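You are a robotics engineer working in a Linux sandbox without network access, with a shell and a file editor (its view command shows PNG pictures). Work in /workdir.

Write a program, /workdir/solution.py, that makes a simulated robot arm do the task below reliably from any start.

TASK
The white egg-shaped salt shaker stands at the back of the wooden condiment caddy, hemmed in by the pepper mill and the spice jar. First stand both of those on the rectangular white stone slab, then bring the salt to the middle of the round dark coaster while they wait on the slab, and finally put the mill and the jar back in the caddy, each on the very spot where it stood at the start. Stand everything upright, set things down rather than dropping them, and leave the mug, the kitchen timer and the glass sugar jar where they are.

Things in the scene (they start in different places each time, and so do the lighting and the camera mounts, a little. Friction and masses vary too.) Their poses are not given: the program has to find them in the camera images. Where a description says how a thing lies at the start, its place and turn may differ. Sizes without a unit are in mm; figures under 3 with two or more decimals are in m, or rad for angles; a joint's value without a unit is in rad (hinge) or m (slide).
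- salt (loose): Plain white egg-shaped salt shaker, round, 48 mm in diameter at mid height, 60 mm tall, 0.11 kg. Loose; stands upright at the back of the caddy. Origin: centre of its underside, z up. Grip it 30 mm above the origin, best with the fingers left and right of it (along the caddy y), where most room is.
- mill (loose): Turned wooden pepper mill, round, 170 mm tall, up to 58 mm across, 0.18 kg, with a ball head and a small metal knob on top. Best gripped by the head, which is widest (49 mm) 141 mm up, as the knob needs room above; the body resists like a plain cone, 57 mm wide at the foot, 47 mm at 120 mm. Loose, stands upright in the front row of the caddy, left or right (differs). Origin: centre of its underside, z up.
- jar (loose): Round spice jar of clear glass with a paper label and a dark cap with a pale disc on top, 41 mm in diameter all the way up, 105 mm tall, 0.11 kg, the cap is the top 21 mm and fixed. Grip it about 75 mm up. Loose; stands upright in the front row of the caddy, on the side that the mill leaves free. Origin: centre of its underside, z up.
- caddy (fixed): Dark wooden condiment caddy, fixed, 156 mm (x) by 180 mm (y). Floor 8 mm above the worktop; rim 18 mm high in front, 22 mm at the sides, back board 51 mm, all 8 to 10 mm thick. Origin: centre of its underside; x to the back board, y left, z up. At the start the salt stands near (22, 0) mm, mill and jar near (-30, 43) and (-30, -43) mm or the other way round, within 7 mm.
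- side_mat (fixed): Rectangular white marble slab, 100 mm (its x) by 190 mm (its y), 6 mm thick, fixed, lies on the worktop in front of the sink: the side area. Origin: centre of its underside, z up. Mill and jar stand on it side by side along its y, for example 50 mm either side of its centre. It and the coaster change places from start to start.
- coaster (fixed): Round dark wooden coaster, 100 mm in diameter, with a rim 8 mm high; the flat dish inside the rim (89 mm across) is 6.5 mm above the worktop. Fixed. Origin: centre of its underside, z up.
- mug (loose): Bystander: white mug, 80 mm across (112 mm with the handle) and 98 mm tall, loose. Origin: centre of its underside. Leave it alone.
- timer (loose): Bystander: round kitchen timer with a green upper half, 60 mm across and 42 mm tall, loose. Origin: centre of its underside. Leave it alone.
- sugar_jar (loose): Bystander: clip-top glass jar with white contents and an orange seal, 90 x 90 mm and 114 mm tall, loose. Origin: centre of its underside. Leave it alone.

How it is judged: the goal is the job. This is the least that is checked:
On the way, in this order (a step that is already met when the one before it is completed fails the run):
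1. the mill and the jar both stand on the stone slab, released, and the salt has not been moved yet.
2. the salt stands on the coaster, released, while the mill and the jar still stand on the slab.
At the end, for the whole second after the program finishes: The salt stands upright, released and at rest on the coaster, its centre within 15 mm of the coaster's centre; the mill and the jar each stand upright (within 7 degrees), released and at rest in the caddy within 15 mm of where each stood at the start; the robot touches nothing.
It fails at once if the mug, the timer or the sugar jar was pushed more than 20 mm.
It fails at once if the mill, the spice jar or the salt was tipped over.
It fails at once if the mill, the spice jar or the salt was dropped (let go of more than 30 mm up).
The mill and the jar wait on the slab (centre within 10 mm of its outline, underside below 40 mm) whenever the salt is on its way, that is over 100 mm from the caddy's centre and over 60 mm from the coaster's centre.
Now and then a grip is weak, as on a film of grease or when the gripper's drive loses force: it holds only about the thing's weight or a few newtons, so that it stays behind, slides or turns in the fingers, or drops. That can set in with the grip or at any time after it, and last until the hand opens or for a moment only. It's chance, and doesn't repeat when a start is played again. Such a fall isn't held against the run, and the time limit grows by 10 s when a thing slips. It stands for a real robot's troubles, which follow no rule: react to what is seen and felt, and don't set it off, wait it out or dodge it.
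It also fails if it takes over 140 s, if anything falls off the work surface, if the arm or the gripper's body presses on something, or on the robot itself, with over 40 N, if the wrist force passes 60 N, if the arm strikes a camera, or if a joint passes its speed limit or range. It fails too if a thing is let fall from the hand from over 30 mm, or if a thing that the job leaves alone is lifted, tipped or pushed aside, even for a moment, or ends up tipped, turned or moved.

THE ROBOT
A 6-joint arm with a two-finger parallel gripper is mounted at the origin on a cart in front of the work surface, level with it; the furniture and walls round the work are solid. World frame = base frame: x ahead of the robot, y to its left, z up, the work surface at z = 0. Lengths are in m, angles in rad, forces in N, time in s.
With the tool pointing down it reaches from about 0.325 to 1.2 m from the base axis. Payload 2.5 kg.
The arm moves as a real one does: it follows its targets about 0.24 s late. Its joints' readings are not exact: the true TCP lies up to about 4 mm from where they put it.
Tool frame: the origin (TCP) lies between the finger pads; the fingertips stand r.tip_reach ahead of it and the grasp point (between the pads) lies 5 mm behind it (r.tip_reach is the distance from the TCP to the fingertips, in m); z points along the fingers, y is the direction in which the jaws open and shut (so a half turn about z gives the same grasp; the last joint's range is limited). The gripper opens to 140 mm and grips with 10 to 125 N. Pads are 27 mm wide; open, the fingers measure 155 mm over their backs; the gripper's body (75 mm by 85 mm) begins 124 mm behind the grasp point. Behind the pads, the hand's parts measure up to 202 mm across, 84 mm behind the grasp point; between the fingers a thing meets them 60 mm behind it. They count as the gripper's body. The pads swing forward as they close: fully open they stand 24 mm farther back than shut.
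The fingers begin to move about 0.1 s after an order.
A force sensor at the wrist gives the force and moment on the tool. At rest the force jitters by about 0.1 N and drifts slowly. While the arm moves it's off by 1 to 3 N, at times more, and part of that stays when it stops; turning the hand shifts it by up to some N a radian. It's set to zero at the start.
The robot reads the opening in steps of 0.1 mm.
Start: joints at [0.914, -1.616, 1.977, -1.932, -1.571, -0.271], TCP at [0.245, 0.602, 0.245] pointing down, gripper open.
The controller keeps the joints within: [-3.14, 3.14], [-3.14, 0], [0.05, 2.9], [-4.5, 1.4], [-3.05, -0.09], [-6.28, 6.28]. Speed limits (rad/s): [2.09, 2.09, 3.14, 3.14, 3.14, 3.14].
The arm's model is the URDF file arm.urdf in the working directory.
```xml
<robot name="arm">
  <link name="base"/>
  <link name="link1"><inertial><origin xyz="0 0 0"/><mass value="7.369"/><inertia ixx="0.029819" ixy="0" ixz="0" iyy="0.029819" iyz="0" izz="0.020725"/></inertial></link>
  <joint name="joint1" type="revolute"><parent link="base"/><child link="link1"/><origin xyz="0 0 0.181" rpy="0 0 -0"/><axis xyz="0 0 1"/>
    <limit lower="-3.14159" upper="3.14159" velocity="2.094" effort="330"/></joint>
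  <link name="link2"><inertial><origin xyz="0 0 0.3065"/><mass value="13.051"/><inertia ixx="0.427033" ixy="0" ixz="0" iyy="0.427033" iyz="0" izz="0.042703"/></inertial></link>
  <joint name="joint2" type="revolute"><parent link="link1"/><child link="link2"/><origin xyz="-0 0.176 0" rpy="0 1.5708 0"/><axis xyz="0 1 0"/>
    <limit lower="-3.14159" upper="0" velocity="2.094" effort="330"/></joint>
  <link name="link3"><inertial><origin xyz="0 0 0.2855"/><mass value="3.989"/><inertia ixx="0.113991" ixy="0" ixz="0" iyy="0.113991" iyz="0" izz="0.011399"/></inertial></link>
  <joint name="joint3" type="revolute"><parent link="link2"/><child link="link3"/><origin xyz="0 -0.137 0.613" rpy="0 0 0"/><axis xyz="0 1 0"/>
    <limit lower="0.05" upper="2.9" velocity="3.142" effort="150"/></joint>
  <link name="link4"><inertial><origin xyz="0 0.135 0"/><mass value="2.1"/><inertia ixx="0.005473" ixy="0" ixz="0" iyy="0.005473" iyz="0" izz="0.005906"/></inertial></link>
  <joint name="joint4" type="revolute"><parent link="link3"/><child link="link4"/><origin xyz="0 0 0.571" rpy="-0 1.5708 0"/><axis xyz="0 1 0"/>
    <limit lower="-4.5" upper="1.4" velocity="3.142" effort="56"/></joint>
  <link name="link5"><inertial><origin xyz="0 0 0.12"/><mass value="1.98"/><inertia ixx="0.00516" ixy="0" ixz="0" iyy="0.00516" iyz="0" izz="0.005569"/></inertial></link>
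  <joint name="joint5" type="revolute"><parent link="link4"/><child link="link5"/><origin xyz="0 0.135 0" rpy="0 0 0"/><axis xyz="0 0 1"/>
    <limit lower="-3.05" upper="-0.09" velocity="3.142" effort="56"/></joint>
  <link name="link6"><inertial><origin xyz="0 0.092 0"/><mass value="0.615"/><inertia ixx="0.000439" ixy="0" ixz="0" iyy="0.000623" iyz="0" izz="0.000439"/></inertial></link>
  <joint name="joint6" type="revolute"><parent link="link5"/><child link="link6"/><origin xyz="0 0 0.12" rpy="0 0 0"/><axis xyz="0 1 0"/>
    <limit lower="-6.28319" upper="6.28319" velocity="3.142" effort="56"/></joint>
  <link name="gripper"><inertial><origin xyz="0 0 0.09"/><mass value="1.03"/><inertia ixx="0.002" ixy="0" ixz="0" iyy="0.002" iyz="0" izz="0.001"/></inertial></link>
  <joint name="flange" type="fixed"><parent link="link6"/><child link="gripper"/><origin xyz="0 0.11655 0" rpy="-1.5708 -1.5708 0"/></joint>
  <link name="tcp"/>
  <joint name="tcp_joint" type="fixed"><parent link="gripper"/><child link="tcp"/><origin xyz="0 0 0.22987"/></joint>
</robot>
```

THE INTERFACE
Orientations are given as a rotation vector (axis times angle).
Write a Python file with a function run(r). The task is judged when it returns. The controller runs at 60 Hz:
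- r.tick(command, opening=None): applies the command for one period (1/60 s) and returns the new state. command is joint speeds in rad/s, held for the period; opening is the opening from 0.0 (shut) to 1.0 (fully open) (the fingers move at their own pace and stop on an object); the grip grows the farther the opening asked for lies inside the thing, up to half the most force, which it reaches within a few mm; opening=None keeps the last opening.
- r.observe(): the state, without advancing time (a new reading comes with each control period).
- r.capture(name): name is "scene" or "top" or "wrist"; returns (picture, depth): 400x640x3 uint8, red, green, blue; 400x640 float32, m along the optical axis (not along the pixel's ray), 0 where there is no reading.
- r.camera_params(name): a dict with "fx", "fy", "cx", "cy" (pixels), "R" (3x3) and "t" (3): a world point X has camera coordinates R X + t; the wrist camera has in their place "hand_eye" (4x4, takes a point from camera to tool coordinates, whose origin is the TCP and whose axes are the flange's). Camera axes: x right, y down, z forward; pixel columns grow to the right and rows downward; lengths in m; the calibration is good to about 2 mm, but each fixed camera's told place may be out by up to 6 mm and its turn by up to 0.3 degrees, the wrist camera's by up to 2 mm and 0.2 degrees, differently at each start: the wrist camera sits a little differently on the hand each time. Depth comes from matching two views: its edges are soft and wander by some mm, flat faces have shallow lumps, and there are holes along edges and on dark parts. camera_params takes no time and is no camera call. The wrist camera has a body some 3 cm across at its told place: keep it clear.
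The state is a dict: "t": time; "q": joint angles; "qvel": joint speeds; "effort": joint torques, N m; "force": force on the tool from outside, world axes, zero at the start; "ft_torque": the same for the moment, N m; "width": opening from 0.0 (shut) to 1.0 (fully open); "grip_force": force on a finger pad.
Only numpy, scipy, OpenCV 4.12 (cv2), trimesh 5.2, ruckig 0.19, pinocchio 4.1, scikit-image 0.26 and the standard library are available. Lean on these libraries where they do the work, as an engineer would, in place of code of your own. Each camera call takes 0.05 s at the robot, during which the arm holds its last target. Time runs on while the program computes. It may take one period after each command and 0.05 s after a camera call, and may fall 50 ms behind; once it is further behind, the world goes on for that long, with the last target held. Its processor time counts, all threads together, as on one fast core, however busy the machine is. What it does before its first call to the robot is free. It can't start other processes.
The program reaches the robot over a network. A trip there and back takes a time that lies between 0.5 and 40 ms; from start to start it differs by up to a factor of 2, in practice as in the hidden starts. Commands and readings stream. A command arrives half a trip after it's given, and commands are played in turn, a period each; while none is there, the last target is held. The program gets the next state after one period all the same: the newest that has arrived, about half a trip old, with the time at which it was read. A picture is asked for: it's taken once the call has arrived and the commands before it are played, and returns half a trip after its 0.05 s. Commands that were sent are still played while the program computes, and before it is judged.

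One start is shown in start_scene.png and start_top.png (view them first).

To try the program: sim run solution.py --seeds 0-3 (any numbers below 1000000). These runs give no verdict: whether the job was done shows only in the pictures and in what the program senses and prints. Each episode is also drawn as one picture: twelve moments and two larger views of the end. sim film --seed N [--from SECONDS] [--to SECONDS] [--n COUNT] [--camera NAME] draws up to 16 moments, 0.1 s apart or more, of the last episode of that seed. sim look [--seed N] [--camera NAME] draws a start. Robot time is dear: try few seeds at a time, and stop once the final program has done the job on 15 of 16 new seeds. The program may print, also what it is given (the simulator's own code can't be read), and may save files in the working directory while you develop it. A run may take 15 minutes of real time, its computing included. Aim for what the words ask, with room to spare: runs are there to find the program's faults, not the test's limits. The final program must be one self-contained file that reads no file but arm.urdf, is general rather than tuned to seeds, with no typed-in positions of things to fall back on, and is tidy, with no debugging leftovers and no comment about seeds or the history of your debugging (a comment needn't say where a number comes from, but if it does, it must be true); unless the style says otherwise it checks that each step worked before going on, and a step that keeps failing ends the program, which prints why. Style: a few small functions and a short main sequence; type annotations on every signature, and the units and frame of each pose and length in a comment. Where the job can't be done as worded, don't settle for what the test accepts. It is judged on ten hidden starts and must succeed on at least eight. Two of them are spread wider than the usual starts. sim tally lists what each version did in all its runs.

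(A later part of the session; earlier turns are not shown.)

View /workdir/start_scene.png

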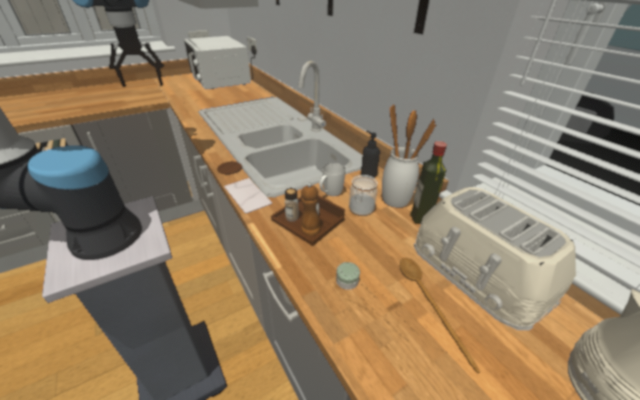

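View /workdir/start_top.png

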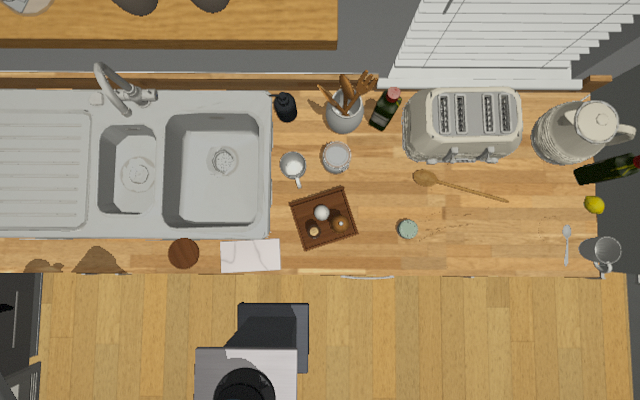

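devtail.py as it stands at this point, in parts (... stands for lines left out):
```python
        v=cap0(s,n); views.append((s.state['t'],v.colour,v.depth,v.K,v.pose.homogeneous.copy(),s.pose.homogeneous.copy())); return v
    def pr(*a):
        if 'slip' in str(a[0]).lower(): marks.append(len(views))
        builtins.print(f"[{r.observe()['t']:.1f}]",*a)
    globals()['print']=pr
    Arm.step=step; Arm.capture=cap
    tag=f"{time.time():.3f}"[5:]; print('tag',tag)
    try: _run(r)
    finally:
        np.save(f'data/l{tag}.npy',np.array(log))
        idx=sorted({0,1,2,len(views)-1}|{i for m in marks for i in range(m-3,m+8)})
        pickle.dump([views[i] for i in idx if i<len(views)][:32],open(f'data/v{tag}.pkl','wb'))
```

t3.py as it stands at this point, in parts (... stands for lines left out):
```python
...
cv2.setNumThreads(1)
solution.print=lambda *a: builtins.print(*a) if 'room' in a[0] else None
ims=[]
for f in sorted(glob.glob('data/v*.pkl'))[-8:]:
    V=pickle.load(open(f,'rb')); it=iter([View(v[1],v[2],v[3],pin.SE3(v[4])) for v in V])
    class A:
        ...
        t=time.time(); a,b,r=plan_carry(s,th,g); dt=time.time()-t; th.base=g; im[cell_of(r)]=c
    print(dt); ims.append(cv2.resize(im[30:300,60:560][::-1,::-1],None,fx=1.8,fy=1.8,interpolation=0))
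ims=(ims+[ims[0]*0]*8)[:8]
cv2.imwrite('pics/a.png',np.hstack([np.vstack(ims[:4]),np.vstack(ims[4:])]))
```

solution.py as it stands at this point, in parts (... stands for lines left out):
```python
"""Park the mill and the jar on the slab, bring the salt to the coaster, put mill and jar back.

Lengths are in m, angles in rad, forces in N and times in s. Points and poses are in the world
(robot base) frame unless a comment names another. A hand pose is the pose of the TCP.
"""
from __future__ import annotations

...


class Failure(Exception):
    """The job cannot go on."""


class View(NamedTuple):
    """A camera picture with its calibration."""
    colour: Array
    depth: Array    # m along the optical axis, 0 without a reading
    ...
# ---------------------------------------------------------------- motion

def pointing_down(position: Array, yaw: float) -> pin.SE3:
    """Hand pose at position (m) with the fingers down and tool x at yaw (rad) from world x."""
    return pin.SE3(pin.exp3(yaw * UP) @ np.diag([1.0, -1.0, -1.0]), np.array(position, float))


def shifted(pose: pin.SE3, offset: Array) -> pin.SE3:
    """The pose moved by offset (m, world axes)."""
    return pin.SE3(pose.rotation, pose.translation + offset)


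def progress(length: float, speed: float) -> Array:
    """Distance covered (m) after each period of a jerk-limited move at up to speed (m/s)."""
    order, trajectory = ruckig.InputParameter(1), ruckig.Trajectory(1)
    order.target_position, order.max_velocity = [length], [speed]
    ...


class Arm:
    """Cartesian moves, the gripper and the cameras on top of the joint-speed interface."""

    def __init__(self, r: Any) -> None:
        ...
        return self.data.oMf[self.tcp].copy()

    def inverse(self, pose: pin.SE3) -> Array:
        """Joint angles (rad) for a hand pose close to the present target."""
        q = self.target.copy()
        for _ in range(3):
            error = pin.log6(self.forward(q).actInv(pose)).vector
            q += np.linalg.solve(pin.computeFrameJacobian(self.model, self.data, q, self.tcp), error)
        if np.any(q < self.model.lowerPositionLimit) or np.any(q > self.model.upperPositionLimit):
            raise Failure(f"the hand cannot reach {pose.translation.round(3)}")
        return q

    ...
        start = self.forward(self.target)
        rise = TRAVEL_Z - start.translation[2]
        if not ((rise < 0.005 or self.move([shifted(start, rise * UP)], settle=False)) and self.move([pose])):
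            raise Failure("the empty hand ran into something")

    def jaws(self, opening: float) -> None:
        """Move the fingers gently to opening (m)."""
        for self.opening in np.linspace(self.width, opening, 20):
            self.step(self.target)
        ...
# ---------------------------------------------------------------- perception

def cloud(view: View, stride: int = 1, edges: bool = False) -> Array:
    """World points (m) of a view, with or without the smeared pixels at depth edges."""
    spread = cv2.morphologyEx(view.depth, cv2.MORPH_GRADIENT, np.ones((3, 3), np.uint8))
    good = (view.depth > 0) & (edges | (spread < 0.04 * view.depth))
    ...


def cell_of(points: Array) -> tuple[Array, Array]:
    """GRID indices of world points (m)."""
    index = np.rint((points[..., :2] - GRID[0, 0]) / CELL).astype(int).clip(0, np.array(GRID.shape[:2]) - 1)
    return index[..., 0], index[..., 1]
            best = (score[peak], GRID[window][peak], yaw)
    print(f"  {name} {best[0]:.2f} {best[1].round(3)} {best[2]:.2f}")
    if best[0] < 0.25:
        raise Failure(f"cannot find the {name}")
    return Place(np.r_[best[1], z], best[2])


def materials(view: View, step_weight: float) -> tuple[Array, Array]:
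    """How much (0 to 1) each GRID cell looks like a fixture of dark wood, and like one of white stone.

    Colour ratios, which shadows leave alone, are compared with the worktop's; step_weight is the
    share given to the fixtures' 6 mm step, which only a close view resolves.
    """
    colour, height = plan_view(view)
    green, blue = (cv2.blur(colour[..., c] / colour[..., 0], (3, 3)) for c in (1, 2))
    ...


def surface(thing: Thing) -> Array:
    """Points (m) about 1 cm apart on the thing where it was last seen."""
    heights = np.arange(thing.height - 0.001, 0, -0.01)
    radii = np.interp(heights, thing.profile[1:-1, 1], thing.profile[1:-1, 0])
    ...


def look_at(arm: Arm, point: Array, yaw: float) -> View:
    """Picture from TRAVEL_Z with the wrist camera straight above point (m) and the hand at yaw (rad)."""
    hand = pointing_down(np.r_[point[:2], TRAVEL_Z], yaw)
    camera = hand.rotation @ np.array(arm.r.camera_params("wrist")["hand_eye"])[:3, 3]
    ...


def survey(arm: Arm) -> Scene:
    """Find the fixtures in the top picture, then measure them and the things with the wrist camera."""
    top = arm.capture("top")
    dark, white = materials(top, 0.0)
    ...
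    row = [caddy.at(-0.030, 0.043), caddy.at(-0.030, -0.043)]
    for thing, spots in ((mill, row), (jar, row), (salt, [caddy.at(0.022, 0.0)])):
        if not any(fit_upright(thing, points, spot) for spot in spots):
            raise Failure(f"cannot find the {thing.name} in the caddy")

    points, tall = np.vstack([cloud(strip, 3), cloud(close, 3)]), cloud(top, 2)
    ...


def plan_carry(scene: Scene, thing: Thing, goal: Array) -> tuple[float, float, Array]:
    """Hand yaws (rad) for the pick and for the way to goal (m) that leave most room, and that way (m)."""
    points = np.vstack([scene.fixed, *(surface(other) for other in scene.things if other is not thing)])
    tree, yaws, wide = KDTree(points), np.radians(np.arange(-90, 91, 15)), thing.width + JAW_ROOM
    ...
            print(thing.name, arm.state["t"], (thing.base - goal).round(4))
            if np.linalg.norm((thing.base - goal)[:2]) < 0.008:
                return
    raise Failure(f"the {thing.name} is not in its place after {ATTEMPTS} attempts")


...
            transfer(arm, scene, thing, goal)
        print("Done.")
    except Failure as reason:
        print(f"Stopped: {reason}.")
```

```bash
cd /workdir; cat > solution.py <<'E'
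"""Park the mill and the jar on the slab, bring the salt to the coaster, put mill and jar back.

Lengths are in m, angles in rad, forces in N and times in s. Points and poses are in the world
(robot base) frame unless a comment names another. A hand pose is the pose of the TCP.
"""
from dataclasses import dataclass, field
from typing import Any, Callable, NamedTuple

import cv2
import numpy as np
import pinocchio as pin
import ruckig
from scipy import ndimage
from scipy.optimize import least_squares
from scipy.spatial import KDTree
from scipy.spatial.transform import Rotation, Slerp
from skimage.graph import route_through_array
from skimage.measure import block_reduce

Array = np.ndarray
UP = np.array([0.0, 0.0, 1.0])

DT = 1 / 60             # s, control period
JOINT_SPEED = 1.8       # rad/s, below the limit of every joint
TURN_SPEED = 1.4        # rad/s, of the hand
FAST, APPROACH, CARRY, CREEP = 0.45, 0.25, 0.16, 0.010  # m/s, of the hand
STROKE = 0.140          # m, full opening of the jaws
GRASP_BACK = 0.003      # m, along tool -z from the TCP to the grasp point, with the jaws on a thing
JAW_ROOM = 0.028        # m, opening beyond a thing's width while the fingers pass it
SQUEEZE = 0.010         # m, opening ordered inside a thing's width to grip it
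TRAVEL_Z = 0.23         # m, TCP height at which the empty hand clears the mill
LIFT = 0.028            # m, carrying height above the goal; clears the caddy's front and side rims
HOVER = 0.007           # m, height above the ground from which a thing creeps down
TOLERANCE = 0.008       # m, how far from its goal a thing may be seen to stand
FIRM, TOUCH, BUMP = 25.0, 3.0, 18.0  # N: pad force of a good grip; wrist force of a touch-down, of a collision
ATTEMPTS = 4

CELL = 0.002            # m, cell of GRID, the world (x, y) of a plan view of the worktop within reach
GRID = np.stack(np.meshgrid(CELL * np.arange(124, 476), CELL * np.arange(-380, 380), indexing="ij"), -1)
FIXTURES = {"caddy": (0.156, 0.180, 0.008),  # m: size along its own x and y, height that things stand at
            "slab": (0.100, 0.190, 0.006),
            "coaster": (0.100, 0.100, 0.0065)}


class Failure(Exception):
    """The job cannot go on."""


class View(NamedTuple):
    """A camera picture with its calibration."""
    colour: Array
    depth: Array    # m along the optical axis, 0 without a reading
    K: Array        # intrinsic matrix, pixels
    pose: pin.SE3   # of the camera


@dataclass(eq=False)
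class Thing:
    """A loose, upright solid of revolution and where it was last seen."""
    name: str
    profile: Array  # m, outline as (radius, height) in its own frame
    grip: float     # m, height of the grip above its underside
    width: float    # m, diameter at the grip
    base: Array = field(default_factory=lambda: np.zeros(3))  # m, centre of its underside

    def __post_init__(self) -> None:
        self.radius, self.height = self.profile.max(axis=0)  # m


class Scene(NamedTuple):
    """What the survey found. A fixture's pose is at the middle of the face that things stand on."""
    caddy: pin.SE3
    slab: pin.SE3
    coaster: pin.SE3
    things: tuple[Thing, Thing, Thing]  # mill, jar, salt
    fixed: Array    # m, points on everything else that is too tall to carry a thing over
    relief: Array   # m, height of the ground in each GRID cell, NaN where unseen


def make_things() -> tuple[Thing, Thing, Thing]:
    """The mill, the jar and the salt; the outlines are written in mm."""
    mill = [(0, 0), (28.5, 0), (26.5, 40), (22, 70), (20, 90), (22.5, 118), (24.5, 141), (21, 150),
            (13, 157), (6, 159), (5, 169), (0, 170)]
    jar = [(0, 0), (20.5, 0), (20.5, 105), (0, 105)]
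    salt = [(0, 0), (17, 0), (22.5, 14), (24, 28), (22.5, 44), (19, 53), (12, 59), (0, 60)]
    return (Thing("mill", np.array(mill) / 1000, 0.141, 0.049),
            Thing("jar", np.array(jar) / 1000, 0.075, 0.041),
            Thing("salt", np.array(salt) / 1000, 0.030, 0.048))


# ---------------------------------------------------------------- motion

def pointing_down(position: Array, yaw: float) -> pin.SE3:
    """Hand pose at position (m) with the fingers down and tool x at yaw (rad) from world x."""
    return pin.SE3(pin.exp3(yaw * UP) @ np.diag([1.0, -1.0, -1.0]), position)


def shifted(pose: pin.SE3, offset: Array) -> pin.SE3:
    """The pose moved by offset (m, world axes)."""
    return pin.SE3(pose.rotation, pose.translation + offset)


def yaw_of(pose: pin.SE3) -> float:
    """Heading (rad) of the pose's x axis from world x."""
    return float(np.arctan2(pose.rotation[1, 0], pose.rotation[0, 0]))


def progress(length: float, speed: float) -> Array:
    """Distance covered (m) after each period of a jerk-limited move at up to speed (m/s)."""
    order, trajectory = ruckig.InputParameter(1), ruckig.Trajectory(1)
    order.target_position, order.max_velocity = [length], [speed]
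    order.max_acceleration, order.max_jerk = [max(3 * speed, 0.2)], [12.0]
    ruckig.Ruckig(1).calculate(order, trajectory)
    times = np.arange(DT, trajectory.duration + 2 * DT, DT)
    return np.clip([trajectory.at_time(t)[0][0] for t in times], 0.0, length)


class Arm:
    """Cartesian moves, the gripper and the cameras on top of the joint-speed interface."""

    def __init__(self, r: Any) -> None:
        self.model = pin.buildModelFromUrdf("arm.urdf")
        self.data, self.tcp = self.model.createData(), self.model.getFrameId("tcp")
        self.r, self.state = r, r.observe()
        self.hand_eye = pin.SE3(np.array(r.camera_params("wrist")["hand_eye"]))  # wrist camera, tool frame
        self.target = np.array(self.state["q"])  # rad, joint target
        self.opening = STROKE                    # m, ordered opening

    def forward(self, q: Array) -> pin.SE3:
        """Hand pose at joint angles q (rad)."""
        pin.framesForwardKinematics(self.model, self.data, q)
        return self.data.oMf[self.tcp].copy()

    def inverse(self, pose: pin.SE3) -> Array:
        """Joint angles (rad) for a hand pose close to the present target."""
        q = self.target.copy()
        for _ in range(3):
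            error = pin.log6(self.forward(q).actInv(pose)).vector
            q += np.linalg.solve(pin.computeFrameJacobian(self.model, self.data, q, self.tcp), error)
        if np.any(q < self.model.lowerPositionLimit) or np.any(q > self.model.upperPositionLimit):
            raise Failure(f"the hand cannot reach {pose.translation.round(3)}")
        return q

    @property
    def pose(self) -> pin.SE3:
        """Measured hand pose."""
        return self.forward(np.array(self.state["q"]))

    @property
    def width(self) -> float:
        """Measured opening (m)."""
        return self.state["width"] * STROKE

    def step(self, q: Array) -> None:
        """Drive the joint target towards q (rad) for one period."""
        speed = (q - self.target) / DT
        speed /= max(1.0, np.abs(speed).max() / JOINT_SPEED)
        self.target = self.target + speed * DT
        self.state = self.r.tick(speed, self.opening / STROKE)

    def wait(self, seconds: float) -> Array:
        """Hold still; returns the mean wrist force (N, world axes) meanwhile."""
        forces = []
        for _ in range(round(seconds / DT)):
            self.step(self.target)
            forces.append(self.state["force"])
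        return np.mean(forces, axis=0)

    def halt(self) -> None:
        """Stop short by pulling the target back to where the lagging arm is."""
        q = np.array(self.state["q"])
        while np.abs(q - self.target).max() > 1e-6:
            self.step(q)

    def move(self, poses: list[pin.SE3], speed: float, stop: Callable[[], bool] | None = None,
             settle: bool = True) -> bool:
        """Take the hand through poses at speed (m/s). False if stop() or a collision cut the move short."""
        poses = [self.forward(self.target), *poses]
        points = np.array([p.translation for p in poses])
        turns = Rotation.from_matrix([p.rotation for p in poses])
        steps = np.maximum(np.linalg.norm(np.diff(points, axis=0), axis=1),
                           speed / TURN_SPEED * (turns[:-1].inv() * turns[1:]).magnitude())
        marks = np.r_[0.0, np.cumsum(steps + 1e-6)]
        along = np.r_[progress(marks[-1], speed), np.full(60 if settle else 0, marks[-1])]
        limit = max(BUMP, np.linalg.norm(self.state["force"]) + 5.0)
        for s, rotation in zip(along, Slerp(marks, turns)(along).as_matrix()):
            self.step(self.inverse(pin.SE3(rotation, np.array([np.interp(s, marks, c) for c in points.T]))))
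            if np.linalg.norm(self.state["force"]) > limit or (stop and stop()):
                self.halt()
                return False
            if s > marks[-1] - 1e-5 and np.abs(self.target - self.state["q"]).max() < 1e-3:
                break
        return True

    def fly(self, pose: pin.SE3, settle: bool = True) -> None:
        """Take the empty hand straight up to TRAVEL_Z, then across to a pose at that height."""
        start = self.forward(self.target)
        rise = TRAVEL_Z - start.translation[2]
        if not ((rise < 0.005 or self.move([shifted(start, rise * UP)], FAST, settle=False))
                and self.move([pose], FAST, settle=settle)):
            raise Failure("the empty hand ran into something")

    def jaws(self, opening: float) -> None:
        """Move the fingers gently to opening (m)."""
        for value in np.linspace(self.width, opening, 20):
            self.opening = value
            self.step(self.target)
        self.wait(0.3)

    def capture(self, name: str) -> View:
        """Take a picture with the named camera."""
        colour, depth = self.r.capture(name)
        p, self.state = self.r.camera_params(name), self.r.observe()
        pose = self.pose * self.hand_eye if name == "wrist" else pin.SE3(np.array(p["R"]), np.array(p["t"])).inverse()
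        return View(colour, depth, np.array([[p["fx"], 0, p["cx"]], [0, p["fy"], p["cy"]], [0, 0, 1]]), pose)

    def look_at(self, point: Array, yaw: float) -> View:
        """Picture from TRAVEL_Z with the wrist camera straight above point (m) and the hand at yaw (rad)."""
        hand = pointing_down(np.r_[point[:2], TRAVEL_Z], yaw)
        self.fly(shifted(hand, -(hand.rotation @ self.hand_eye.translation) * [1, 1, 0]))
        return self.capture("wrist")


# ---------------------------------------------------------------- perception

def cloud(view: View, stride: int = 1, edges: bool = True) -> Array:
    """World points (m) of a view, with or without the smeared pixels at depth edges."""
    spread = cv2.morphologyEx(view.depth, cv2.MORPH_GRADIENT, np.ones((3, 3), np.uint8))
    good = (view.depth > 0) & (edges | (spread < 0.04 * view.depth))
    v, u = stride * np.array(np.nonzero(good[::stride, ::stride]))
    rays = np.c_[u, v, np.ones(len(u))] @ (view.pose.rotation @ np.linalg.inv(view.K)).T
    return rays * view.depth[v, u, None] + view.pose.translation


def plan_view(view: View) -> tuple[Array, Array]:
    """Colour and height (m, NaN if unseen) of what the view shows at each GRID cell, at slab height."""
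    projection = view.K @ view.pose.inverse().homogeneous[:3]
    cells = np.array([[0, CELL, GRID[0, 0, 0]], [CELL, 0, GRID[0, 0, 1]], [0, 0, FIXTURES["slab"][2]], [0, 0, 1]])
    v, u = np.ogrid[:view.depth.shape[0], :view.depth.shape[1]]
    slope = (view.pose.rotation @ np.linalg.inv(view.K))[2]
    height = view.pose.translation[2] + view.depth * (slope[0] * u + slope[1] * v + slope[2])
    layers = np.dstack([view.colour, np.where(view.depth > 0, height, np.nan)]).astype(np.float32)
    layers = cv2.warpPerspective(layers, projection @ cells, GRID.shape[1::-1], borderValue=(np.nan,) * 4,
                                 flags=cv2.INTER_NEAREST | cv2.WARP_INVERSE_MAP)
    return layers[..., :3] + 1, layers[..., 3]


def cell_of(points: Array) -> tuple[Array, Array]:
    """GRID indices of world points (m)."""
    index = np.rint((points[..., :2] - GRID[0, 0]) / CELL).astype(int).clip(0, np.array(GRID.shape[:2]) - 1)
    return index[..., 0], index[..., 1]


def materials(view: View, step_share: float) -> tuple[Array, Array]:
    """How much (0 to 1) each GRID cell looks like a fixture of dark wood, and like one of white stone.

    Colour ratios, which shadows leave alone, are compared with the worktop's. step_share is the
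    weight given to the fixtures' height above the worktop, which only a close view resolves.
    """
    colour, height = plan_view(view)
    green, blue = (cv2.blur(colour[..., c] / colour[..., 0], (3, 3)) for c in (1, 2))
    wood = (np.abs(height) < 0.02) & (blue < 0.7)
    dark = ((np.median(green[wood]) - green - 0.02) / 0.08).clip(0, 1)
    white = ((blue - np.median(blue[wood]) - 0.1) / 0.2).clip(0, 1)
    step = ((height - np.median(height[wood]) - 0.001) / 0.004).clip(0, 1)
    return tuple(np.nan_to_num((1 - step_share) * hue + step_share * step) * (height > -0.03) for hue in (dark, white))


def find_fixture(name: str, likeness: Array, near: pin.SE3 | None = None) -> pin.SE3:
    """Pose, close to near if given, at which the fixture's outline best fits a GRID map from materials()."""
    size_x, size_y, z = FIXTURES[name]
    x, y = CELL * np.mgrid[-70:71, -70:71]
    window, yaws = np.s_[:, :], np.radians(np.arange(-66, 67, 6))
    if near is not None:
        window = tuple(slice(max(i - 85, 0), i + 86) for i in cell_of(near.translation))
        yaws = yaw_of(near) + np.radians(np.arange(-6, 7, 1.5))
    matches = []
    for yaw in [0.0] if name == "coaster" else yaws:
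        c, s = np.cos(yaw), np.sin(yaw)
        outside = (np.hypot(x, y) - size_x / 2 if name == "coaster" else
                   np.maximum(abs(c * x + s * y) - size_x / 2, abs(c * y - s * x) - size_y / 2))
        inside, border = outside < 0, (outside >= 0) & (outside < 0.016)
        kernel = (inside / inside.sum() - border / border.sum()).astype(np.float32)
        contrast = cv2.filter2D(likeness[window].astype(np.float32), -1, kernel, borderType=cv2.BORDER_CONSTANT)
        matches.append((contrast.max(), yaw, *GRID[window].reshape(-1, 2)[contrast.argmax()]))
    score, yaw, *centre = max(matches)
    if score < 0.2:
        raise Failure(f"cannot find the {name}")
    return pin.SE3(pin.exp3(yaw * UP), np.r_[centre, z])


def distance_to(thing: Thing, points: Array, base: Array, axis: Array = UP) -> Array:
    """Distance (m) of points (m) from the thing's surface, were its underside at base (m) and its top along axis."""
    height = (points - base) @ axis
    radius = np.linalg.norm(points - base - np.outer(height, axis), axis=1)
    corners = thing.profile @ np.array([1, 1j])
    offset, edge = (radius + 1j * height)[:, None] - corners[:-1], np.diff(corners)
    return np.abs(offset - (offset / edge).real.clip(0, 1) * edge).min(axis=1)


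def find_standing(thing: Thing, points: Array, guess: Array) -> bool:
    """Fit the thing, standing within about 2 cm of guess (m), to points (m) and update its base."""
    spread, z = np.linalg.norm((points - guess)[:, :2], axis=1), points[:, 2]
    around = z[(spread < thing.radius + 0.03) & (np.abs(z - 0.005) < 0.015)]
    ground = np.median(around) if len(around) else np.nan
    top = points[(spread < thing.radius + 0.015) & (np.abs(z - ground - thing.height + 0.01) < 0.025)]
    if len(top) < 150:
        return False
    top = top[::len(top) // 400 + 1]
    fit = least_squares(lambda base: distance_to(thing, top, base), np.r_[np.median(top[:, :2], axis=0), ground],
                        loss="cauchy", f_scale=0.002, x_scale=0.01, max_nfev=20)
    if np.mean(fit.fun < 0.004) < 0.7 or not -0.007 < fit.x[2] - ground < 0.012:
        return False
    thing.base = fit.x
    return True


def find_held(arm: Arm, thing: Thing) -> tuple[Array, Array]:
    """Underside (m) and axis of a thing that may have slid or turned between the pads."""
    points, hand = cloud(arm.capture("wrist"), edges=False), arm.pose
    local = (points - hand.translation) @ hand.rotation
    points = points[(np.abs(local - [0, 0, 0.06]) < [0.06, 0.014, 0.11]).all(axis=1) & (points[:, 2] > 0.035)]
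    points = points[::len(points) // 400 + 1]

    def pose(slip: Array) -> tuple[Array, Array]:
        """For slip = (m along tool x, m along tool z, rad about tool y)."""
        axis = hand.rotation @ np.array([np.sin(slip[2]), 0.0, -np.cos(slip[2])])
        return hand.act(np.array([slip[0], 0.0, slip[1] - GRASP_BACK])) - thing.grip * axis, axis

    fits = [least_squares(lambda slip: np.r_[distance_to(thing, points, *pose(slip)), np.full(30, 0.01 * slip[2])],
                          [0.0, slide, 0.0], loss="cauchy", f_scale=0.002, x_scale=[0.01, 0.01, 0.2], max_nfev=20)
            for slide in (0.0, 0.015, 0.03)]
    return pose(min(fits, key=lambda fit: fit.cost).x)


def locate(arm: Arm, thing: Thing, yaw: float) -> None:
    """Look down with the hand at yaw (rad) on where the thing should stand, and update its base."""
    points = cloud(arm.look_at(thing.base, yaw))
    if find_standing(thing, points, thing.base):
        return
    arm.wait(1.0)  # it may still be rocking
    points = cloud(arm.capture("wrist"))
    for offset in sorted(0.02 * (np.array(list(np.ndindex(7, 7))) - 3), key=np.linalg.norm):
        if find_standing(thing, points, thing.base + np.r_[offset, 0.0]):
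            return
    raise Failure(f"the {thing.name} does not stand upright near {thing.base.round(3)}")


def survey(arm: Arm) -> Scene:
    """Find the fixtures in the top picture, then measure them and the things with the wrist camera."""
    top = arm.capture("top")
    dark, white = materials(top, 0.0)
    caddy, slab = find_fixture("caddy", dark), find_fixture("slab", white)
    coaster = find_fixture("coaster", dark * (np.linalg.norm(GRID - caddy.translation[:2], axis=-1) > 0.11))

    strip = arm.look_at((slab.translation + coaster.translation) / 2 + [0.04, 0.0, 0.0], 0.0)
    dark, white = materials(strip, 0.5)
    slab, coaster = find_fixture("slab", white, slab), find_fixture("coaster", dark, coaster)

    close = arm.look_at(caddy.translation, yaw_of(caddy))
    caddy, points = find_fixture("caddy", materials(close, 0.5)[0], caddy), cloud(close)
    things = make_things()
    front_row, back_row = [(-0.030, 0.043, 0.0), (-0.030, -0.043, 0.0)], [(0.022, 0.0, 0.0)]  # m, caddy frame
    for thing, spots in zip(things, (front_row, front_row, back_row)):
        if not any(find_standing(thing, points, caddy.act(np.array(spot))) for spot in spots):
            raise Failure(f"cannot find the {thing.name} in the caddy")
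    level = (things[0].base[2] - caddy.translation[2]) * UP  # m, the worktop's height as the arm reads it

    near, far = np.vstack([cloud(strip, 3, edges=False), cloud(close, 3, edges=False)]), cloud(top)
    fixed = np.vstack([near[(near[:, 2] > 0.033) & (near[:, 2] < 0.19)], far[(far[:, 2] > 0.06) & (far[:, 2] < 0.4)]])
    x, y, z = ((fixed - caddy.translation) @ caddy.rotation).T
    in_caddy = (np.abs(x) < 0.095) & (np.abs(y) < 0.105) & ((x < 0.060) | (z > 0.055))  # all but the back board
    relief = np.fmin(plan_view(strip)[1], plan_view(close)[1])
    return Scene(*(shifted(pose, level) for pose in (caddy, slab, coaster)), things, fixed[~in_caddy], relief)


# ---------------------------------------------------------------- planning

def surface(thing: Thing) -> Array:
    """Points (m) about 1 cm apart on the thing where it was last seen."""
    heights = np.arange(thing.height - 0.001, 0, -0.01)
    radii = np.interp(heights, thing.profile[1:-1, 1], thing.profile[1:-1, 0])
    return thing.base + [(r * np.cos(a), r * np.sin(a), h)
                         for r, h in zip(radii, heights) for a in np.arange(16) * np.pi / 8]


def grip_pose(thing: Thing, base: Array, yaw: float) -> pin.SE3:
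    """Hand pose at yaw (rad) that holds the thing upright with its underside at base (m)."""
    return pointing_down(base + (thing.grip - GRASP_BACK) * UP, yaw)


def clearance(obstacles: KDTree, poses: list[pin.SE3], opening: float) -> float:
    """Least distance (m, at most 0.025) to the obstacles from the hand, open by opening (m), at any of the poses."""
    z, half_x, half_y = np.transpose([  # m, tool frame: sections of the hand from its body to the fingertips
        (-0.200, 0.038, 0.045), (-0.129, 0.038, 0.065), (-0.128, 0.020, 0.065), (-0.089, 0.020, 0.060 + 0.3 * opening),
        (-0.045, 0.014, 0.016 + opening / 2), (0.014, 0.014, 0.008 + opening / 2)])
    hand = np.array([(i * np.interp(k, z, half_x), j * np.interp(k, z, half_y), k)
                     for k in np.linspace(0.014, -0.168, 15) for i in (-1, 1) for j in (-1, -0.6, 0.6, 1)])
    points = np.vstack([hand @ p.rotation.T + p.translation for p in poses])
    return min(obstacles.query(points, distance_upper_bound=0.025)[0].min(), 0.025)


def plan_route(scene: Scene, points: Array, thing: Thing, goal: Array, yaw: float) -> tuple[Array, float]:
    """Smooth, level way (m) for the thing's underside to LIFT above goal (m), and its cost.

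    It keeps the thing and the finger links, with the hand at yaw (rad), off the obstacle points (m),
    and keeps away from the sink and the worktop's edge.
    """
    height = goal[2] + LIFT
    at_links = points[points[:, 2] > height + thing.grip + 0.035]
    link_reach = np.outer([-0.07, -0.035, 0.035, 0.07], pointing_down(goal, yaw).rotation[:, 1])  # m
    free = np.ones(GRID.shape[:2], bool)
    free[cell_of(np.vstack([points, *(at_links + reach for reach in link_reach)]))] = False
    gap = 2 * CELL * ndimage.distance_transform_edt(block_reduce(free, 2, np.min)) - thing.radius
    brink = 2 * CELL * ndimage.distance_transform_edt(~(scene.relief[::2, ::2] < -0.02))
    cost = 1 + 300 * (1 - gap / 0.022).clip(0) ** 2 + 5 * (1 - brink / 0.07).clip(0) ** 2
    cells, total = route_through_array(cost, *(np.array(cell_of(p)) // 2 for p in (thing.base, goal)))
    way = np.vstack([[thing.base[:2]] * 12, GRID[::2, ::2][tuple(np.transpose(cells))], [goal[:2]] * 12])
    return np.c_[ndimage.gaussian_filter1d(way, 3, axis=0, mode="nearest"), np.full(len(way), height)], total


def plan_carry(scene: Scene, thing: Thing, goal: Array) -> tuple[float, float, Array]:
    """Hand yaws (rad) for the pick and for the way to goal (m) that leave most room, and that way (m)."""
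    points = np.vstack([scene.fixed, *(surface(other) for other in scene.things if other is not thing)])
    tree, yaws, wide = KDTree(points), np.radians(np.arange(-90, 91, 15)), thing.width + JAW_ROOM
    routes, costs = zip(*(plan_route(scene, points, thing, goal, yaw) for yaw in yaws))
    pick = [clearance(tree, [grip_pose(thing, thing.base, yaw)], wide) for yaw in yaws]
    turn = [clearance(tree, [grip_pose(thing, routes[0][0], yaw)], thing.width) for yaw in yaws]
    rest = [min(clearance(tree, [grip_pose(thing, p, yaw) for p in route[::5]], thing.width),
                clearance(tree, [grip_pose(thing, goal, yaw)], wide)) for yaw, route in zip(yaws, routes)]

    def merit(pair: tuple[int, int]) -> float:
        a, b = pair
        rooms = [pick[a], min(turn[min(pair):max(pair) + 1]), rest[b]]
        effort = 0.002 * abs(yaws[a] - yaws[b]) + 0.001 * abs(yaws[a]) + 3e-5 * costs[b]
        return min(rooms) + 0.3 * sum(rooms) - effort

    a, b = max(np.ndindex(len(yaws), len(yaws)), key=merit)
    return yaws[a], yaws[b], routes[b]


def level_spot(scene: Scene, thing: Thing, route: Array, goal: Array, near: Array) -> Array:
    """The spot (m) closest to near (m), on the thing's route (m) to goal (m), where it can stand."""
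    spots, ground = [thing.base, goal], ndimage.median_filter(np.nan_to_num(scene.relief), 3)
    for point in route:
        patch = tuple(slice(i - 16, i + 17) for i in cell_of(point))
        under = ground[patch][np.linalg.norm(GRID[patch] - point[:2], axis=-1) < 0.9 * thing.radius]
        if np.ptp(under) < 0.004 and abs(under.mean() - goal[2]) < 0.012:
            spots.append(np.r_[point[:2], under.mean()])
    return min(spots, key=lambda spot: np.linalg.norm((spot - near)[:2]))


# ---------------------------------------------------------------- handling

class GripWatch:
    """Tells, when called once a period, whether the thing just gripped has moved between the pads."""

    def __init__(self, arm: Arm, thing: Thing) -> None:
        view = arm.capture("wrist")
        u, v, w = view.K @ view.pose.actInv(thing.base + thing.height * UP)
        self.patch = np.s_[int(v / w) - 20:int(v / w) + 21, int(u / w) - 20:int(u / w) + 21]
        self.depth = view.depth[self.patch]  # m, from the wrist camera to the thing's top
        self.arm, self.width, self.calls = arm, arm.width, 0

    def __call__(self) -> bool:
        self.calls += 1
        if abs(self.arm.width - self.width) > 0.002 or self.arm.state["grip_force"] < FIRM:
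            return True
        if self.calls % 9:
            return False
        depth = self.arm.capture("wrist").depth[self.patch]
        seen = (depth > 0) & (self.depth > 0)
        return not seen.any() or np.median(np.abs(depth - self.depth)[seen]) > 0.005


def pick(arm: Arm, thing: Thing, yaw: float) -> bool:
    """Close the fingers on the standing thing, with the hand at yaw (rad). True if the grip is firm."""
    arm.opening = thing.width + JAW_ROOM
    locate(arm, thing, yaw)
    arm.fly(pointing_down(np.r_[thing.base[:2], TRAVEL_Z], yaw), settle=False)
    if not arm.move([grip_pose(thing, thing.base, yaw)], APPROACH):
        return False
    arm.jaws(thing.width - SQUEEZE)
    return arm.state["grip_force"] > FIRM


def carry(arm: Arm, thing: Thing, route: Array, goal: Array, yaw: float) -> bool:
    """Lift the thing, turn to yaw (rad) and take it along route (m) to HOVER above goal (m). False if it slips."""
    slipped = GripWatch(arm, thing)
    return (arm.move([grip_pose(thing, route[0], yaw_of(arm.pose))], CARRY, slipped)
            and arm.move([grip_pose(thing, point, yaw) for point in route], CARRY, slipped, settle=False)
            and arm.move([grip_pose(thing, goal + HOVER * UP, yaw)], CARRY, slipped))


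def touch_down(arm: Arm, gap: float) -> None:
    """Creep down over a gap (m) until the load is felt to land, or, sliding in a weak grip, must have."""
    rest = arm.wait(0.15)[2]
    arm.move([shifted(arm.pose, -(gap + 0.008) * UP)], CREEP, lambda: arm.state["force"][2] - rest > TOUCH)
    arm.wait(0.15)


def rescue(arm: Arm, scene: Scene, thing: Thing, route: Array, goal: Array) -> Array:
    """After a slip, stand what is still in the fingers on level ground. Returns where (m) it should be."""
    arm.wait(0.25)
    if arm.width < arm.opening + 0.001:
        return arm.pose.translation * [1, 1, 0]
    base, axis = find_held(arm, thing)
    grounded = base[2] < goal[2] + 0.006
    spot = base if grounded else level_spot(scene, thing, route, goal, base)
    righting = pin.SE3(Rotation.align_vectors([UP], [axis])[0].as_matrix(), np.r_[spot[:2], base[2]])
    arm.move([righting * shifted(arm.pose, -base)], CARRY / 2)
    if arm.width > arm.opening + 0.001:
        touch_down(arm, max(find_held(arm, thing)[0][2] - spot[2], 0.0))
    return spot


def transfer(arm: Arm, scene: Scene, thing: Thing, goal: Array) -> None:
    """Stand the thing with its underside at goal (m), gripping anew until it is seen to stand there."""
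    for _ in range(ATTEMPTS):
        pick_yaw, yaw, route = plan_carry(scene, thing, goal)
        if not pick(arm, thing, pick_yaw):
            print(f"No firm grip on the {thing.name}.")
        elif carry(arm, thing, route, goal, yaw):
            touch_down(arm, HOVER)
            thing.base = goal
        else:
            print(f"The {thing.name} slipped or hit something.")
            thing.base = rescue(arm, scene, thing, route, goal)
        arm.jaws(thing.width + JAW_ROOM)
        if stands_at(arm, thing, goal):
            return
    raise Failure(f"the {thing.name} is not in its place after {ATTEMPTS} attempts")


def stands_at(arm: Arm, thing: Thing, goal: Array) -> bool:
    """Look whether the thing stands upright at goal (m)."""
    locate(arm, thing, yaw_of(arm.pose))
    return np.linalg.norm((thing.base - goal)[:2]) < TOLERANCE


def run(r: Any) -> None:
    cv2.setNumThreads(1)
    arm = Arm(r)
    try:
        scene = survey(arm)
        mill, jar, salt = scene.things
        near, far = sorted((scene.slab.act(np.array([-0.008, y, 0.0])) for y in (-0.05, 0.05)),  # m, slab frame
                           key=lambda spot: np.linalg.norm(spot - scene.caddy.translation))
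        parking = [(mill, far), (jar, near)]
        finish = [(salt, scene.coaster.translation), (jar, jar.base), (mill, mill.base)]
        for thing, goal in parking + finish:
            transfer(arm, scene, thing, goal)
        for thing, goal in reversed(finish[:-1]):
            if not stands_at(arm, thing, goal):
                transfer(arm, scene, thing, goal)
        print("Done: the salt is on the coaster, the mill and the jar are back in the caddy.")
    except Failure as reason:
        print(f"Stopped: {reason}.")
E
cat > devtail.py <<'E'

# ---- development wrapper
import pickle, time, builtins, os
_run=run
INJECT=False
def run(r):
    log=[]; views=[]; marks=[]; G=globals()
    rng=np.random.default_rng(); inj={'at':None,'n':0}
    class R:
        def __getattr__(s,k): return getattr(r,k)
        def fake(s,st):
            if inj.get('on') and inj['thing'].name=='jar': st=dict(st,width=inj['w'],grip_force=60.)
            elif inj.get('on') and st['t']<inj['at']+.17: st=dict(st,width=inj['w'],grip_force=60.)
            elif inj.get('on') and inj['dur']>1: st=dict(st,width=inj['o'],grip_force=0.)
            return st
        def observe(s): return s.fake(r.observe())
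        def tick(s,v,o):
            st=r.observe()
            if inj['at'] is not None and st['t']>inj['at']:
                if not inj.get('on'): inj.update(on=True,w=st['width'],o=o); pr('INJECT',inj['thing'].name,inj['dur'])
                if st['t']>inj['at']+inj['dur'] or abs(o-inj['o'])>1e-4: inj.update(on=False,at=None)
                else: o=(inj['thing'].width+.0005)/.14
            return s.fake(r.tick(v,o))
    step0=Arm.step; cap0=Arm.capture
    def step(s,q):
        step0(s,q); t=s.state; log.append(np.r_[t['t'],s.target,t['q'],t['force'],t['width']*.14,t['grip_force'],s.opening,t['ft_torque']])
    def cap(s,n):
        v=cap0(s,n); views.append((s.state['t'],v.colour,v.depth,v.K,v.pose.homogeneous.copy(),s.pose.homogeneous.copy())); return v
    def pr(*a):
        if 'slip' in str(a[0]).lower(): marks.append(len(views))
        builtins.print(f"[{r.observe()['t']:.1f}]",*a)
    G['print']=pr
    Arm.step=step; Arm.capture=cap
    def wrap(n,after=None,before=None):
        f=G[n]
        def g(*a):
            if before: before(*a)
            o=f(*a)
            if after: after(o,*a)
            return o
        G[n]=g
    mm=lambda x:(np.array(x)*1e3).round(1)
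    wrap('stands_at',lambda o,arm,th,g: pr(th.name,o,mm(th.base-g)))
    wrap('find_held',lambda o,arm,th: pr('held',mm(o[0]),o[1].round(2),'tcp',mm(arm.pose.translation)))
    wrap('rescue',lambda o,*a: pr('rescue ->',mm(o)))
    seen=set()
    def arm_inj(arm,th,route,goal,yaw):
        key=(th.name,tuple(goal))
        if INJECT and key not in seen and inj['n']<3 and rng.random()<.6:
            T=1.2+np.linalg.norm(np.diff(route,axis=0),axis=1).sum()/.11
            inj.update(at=arm.state['t']+rng.uniform(0,T),thing=th,dur=rng.choice([.07,.12,.25,99]),n=inj['n']+1)
        seen.add(key)
    wrap('carry',lambda *a: inj.update(at=None) if not inj.get('on') else None,before=arm_inj)
    tag=f"{time.time():.3f}"[5:]+str(rng.integers(10)); print('tag',tag)
    try: _run(R() if INJECT else r)
    finally:
        np.save(f'data/l{tag}.npy',np.array(log))
        idx=sorted({0,1,2,len(views)-1}|{i for m in marks for i in range(m-2,m+4)})
        pickle.dump([views[i] for i in idx if i<len(views)][:32],open(f'data/v{tag}.pkl','wb'))
E
cat > t3.py <<'E'
from solution import *
import solution,pickle,glob,time,sys
cv2.setNumThreads(1)
ims=[]
for f in sorted(glob.glob('data/v*.pkl'))[-8:]:
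    V=pickle.load(open(f,'rb')); it=iter([View(v[1],v[2],v[3],pin.SE3(v[4])) for v in V])
    class A:
        def capture(s,n): return next(it)
        def look_at(s,*a): return next(it)
    t=time.time();s=survey(A()); print(f,[x.base.round(4) for x in s.things],len(s.fixed),time.time()-t)
    im=cv2.applyColorMap(np.clip((np.nan_to_num(s.relief,nan=.05)+.03)/.1*255,0,255).astype('u1'),cv2.COLORMAP_BONE)
    im[cell_of(s.fixed)]=(0,0,255)
    near, far = sorted((s.slab.act(np.array([-.008, y,0])) for y in (-0.05, 0.05)),key=lambda spot: np.linalg.norm(spot - s.caddy.translation))
    m,j,sa=s.things; mh,jh=m.base,j.base
    for (th,g),c in zip(((m,far),(j,near),(sa,s.coaster.translation),(j,jh),(m,mh)),((255,0,0),(0,255,0),(255,0,255),(0,120,0),(120,0,0))):
        t=time.time(); a,b,r=plan_carry(s,th,g); dt=time.time()-t;  im[cell_of(r)]=c
        t=time.time()
        for p in r[::6]: cv2.circle(im,tuple(int(i) for i in cell_of(level_spot(s,th,r,g,p)))[::-1],2,c,-1)
        th.base=g; print('  ',np.degrees([a,b]),round(dt,2),round((time.time()-t)/len(r[::6]),3))
    ims.append(cv2.resize(im[30:300,90:590][::-1,::-1],None,fx=1.8,fy=1.8,interpolation=0))
ims=(ims+[ims[0]*0]*8)[:8]
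cv2.imwrite('pics/a.png',np.hstack([np.vstack(ims[:4]),np.vstack(ims[4:])]))
E
python t3.py
```

View /workdir/pics/a.png

```text
data/v14359.503.pkl [array([ 0.5443, -0.2988,  0.0095]), array([ 0.5032, -0.3709,  0.0097]), array([ 0.5738, -0.3557,  0.0087])] 49838 0.5869619846343994
   [0. 0.] 0.17 0.02
   [45. 45.] 0.24 0.019
   [-30. -30.] 0.29 0.023
   [-45. -45.] 0.19 0.019
   [0. 0.] 0.17 0.02
data/v14359.532.pkl [array([ 0.5769, -0.4047,  0.0109]), array([ 0.5464, -0.3178,  0.0108]), array([ 0.609 , -0.3436,  0.0098])] 51102 0.5854861736297607
   [0. 0.] 0.19 0.022
   [-45. -45.] 0.23 0.02
   [15. 15.] 0.3 0.023
   [-45. -45.] 0.18 0.019
   [0. 0.] 0.18 0.023
data/v14359.581.pkl [array([ 0.5481, -0.3176,  0.0101]), array([ 0.5268, -0.4043,  0.0102]), array([ 0.5881, -0.3774,  0.0093])] 51899 0.5960946083068848
   [0. 0.] 0.18 0.021
   [45. 45.] 0.25 0.021
   [-15.   0.] 0.32 0.024
   [45. 45.] 0.21 0.022
   [0. 0.] 0.19 0.022
data/v14488.366.pkl [array([ 0.5738, -0.2232,  0.0128]), array([ 0.6119, -0.3046,  0.0133]), array([ 0.6438, -0.2374,  0.0127])] 54625 0.602208137512207
   [0. 0.] 0.22 0.024
   [45. 45.] 0.29 0.024
   [30. 30.] 0.21 0.02
   [-45. -45.] 0.22 0.023
   [0. 0.] 0.24 0.024
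data/v14495.223.pkl [array([ 0.5873, -0.2048,  0.0112]), array([ 0.5846, -0.2951,  0.0117]), array([ 0.6366, -0.2501,  0.0105])] 53600 0.6044886112213135
   [0. 0.] 0.17 0.02
   [60. 60.] 0.24 0.02
   [0. 0.] 0.31 0.023
   [-45. -45.] 0.19 0.02
   [0. 0.] 0.16 0.02
data/v14496.426.pkl [array([ 0.551 , -0.2903,  0.0103]), array([ 0.5562, -0.3757,  0.0103]), array([ 0.6039, -0.3227,  0.0094])] 54146 0.6029064655303955
   [0. 0.] 0.21 0.024
   [45. 45.] 0.27 0.023
   [0. 0.] 0.23 0.021
   [-45. -45.] 0.23 0.024
   [0. 0.] 0.24 0.024
data/v14519.939.pkl [array([ 0.4805, -0.3644,  0.011 ]), array([ 0.4867, -0.4522,  0.0117]), array([ 0.535 , -0.3999,  0.0106])] 52086 0.6168856620788574
   [0. 0.] 0.22 0.024
   [60. 60.] 0.29 0.025
   [0. 0.] 0.25 0.022
   [-45. -45.] 0.28 0.028
   [0. 0.] 0.31 0.028
```

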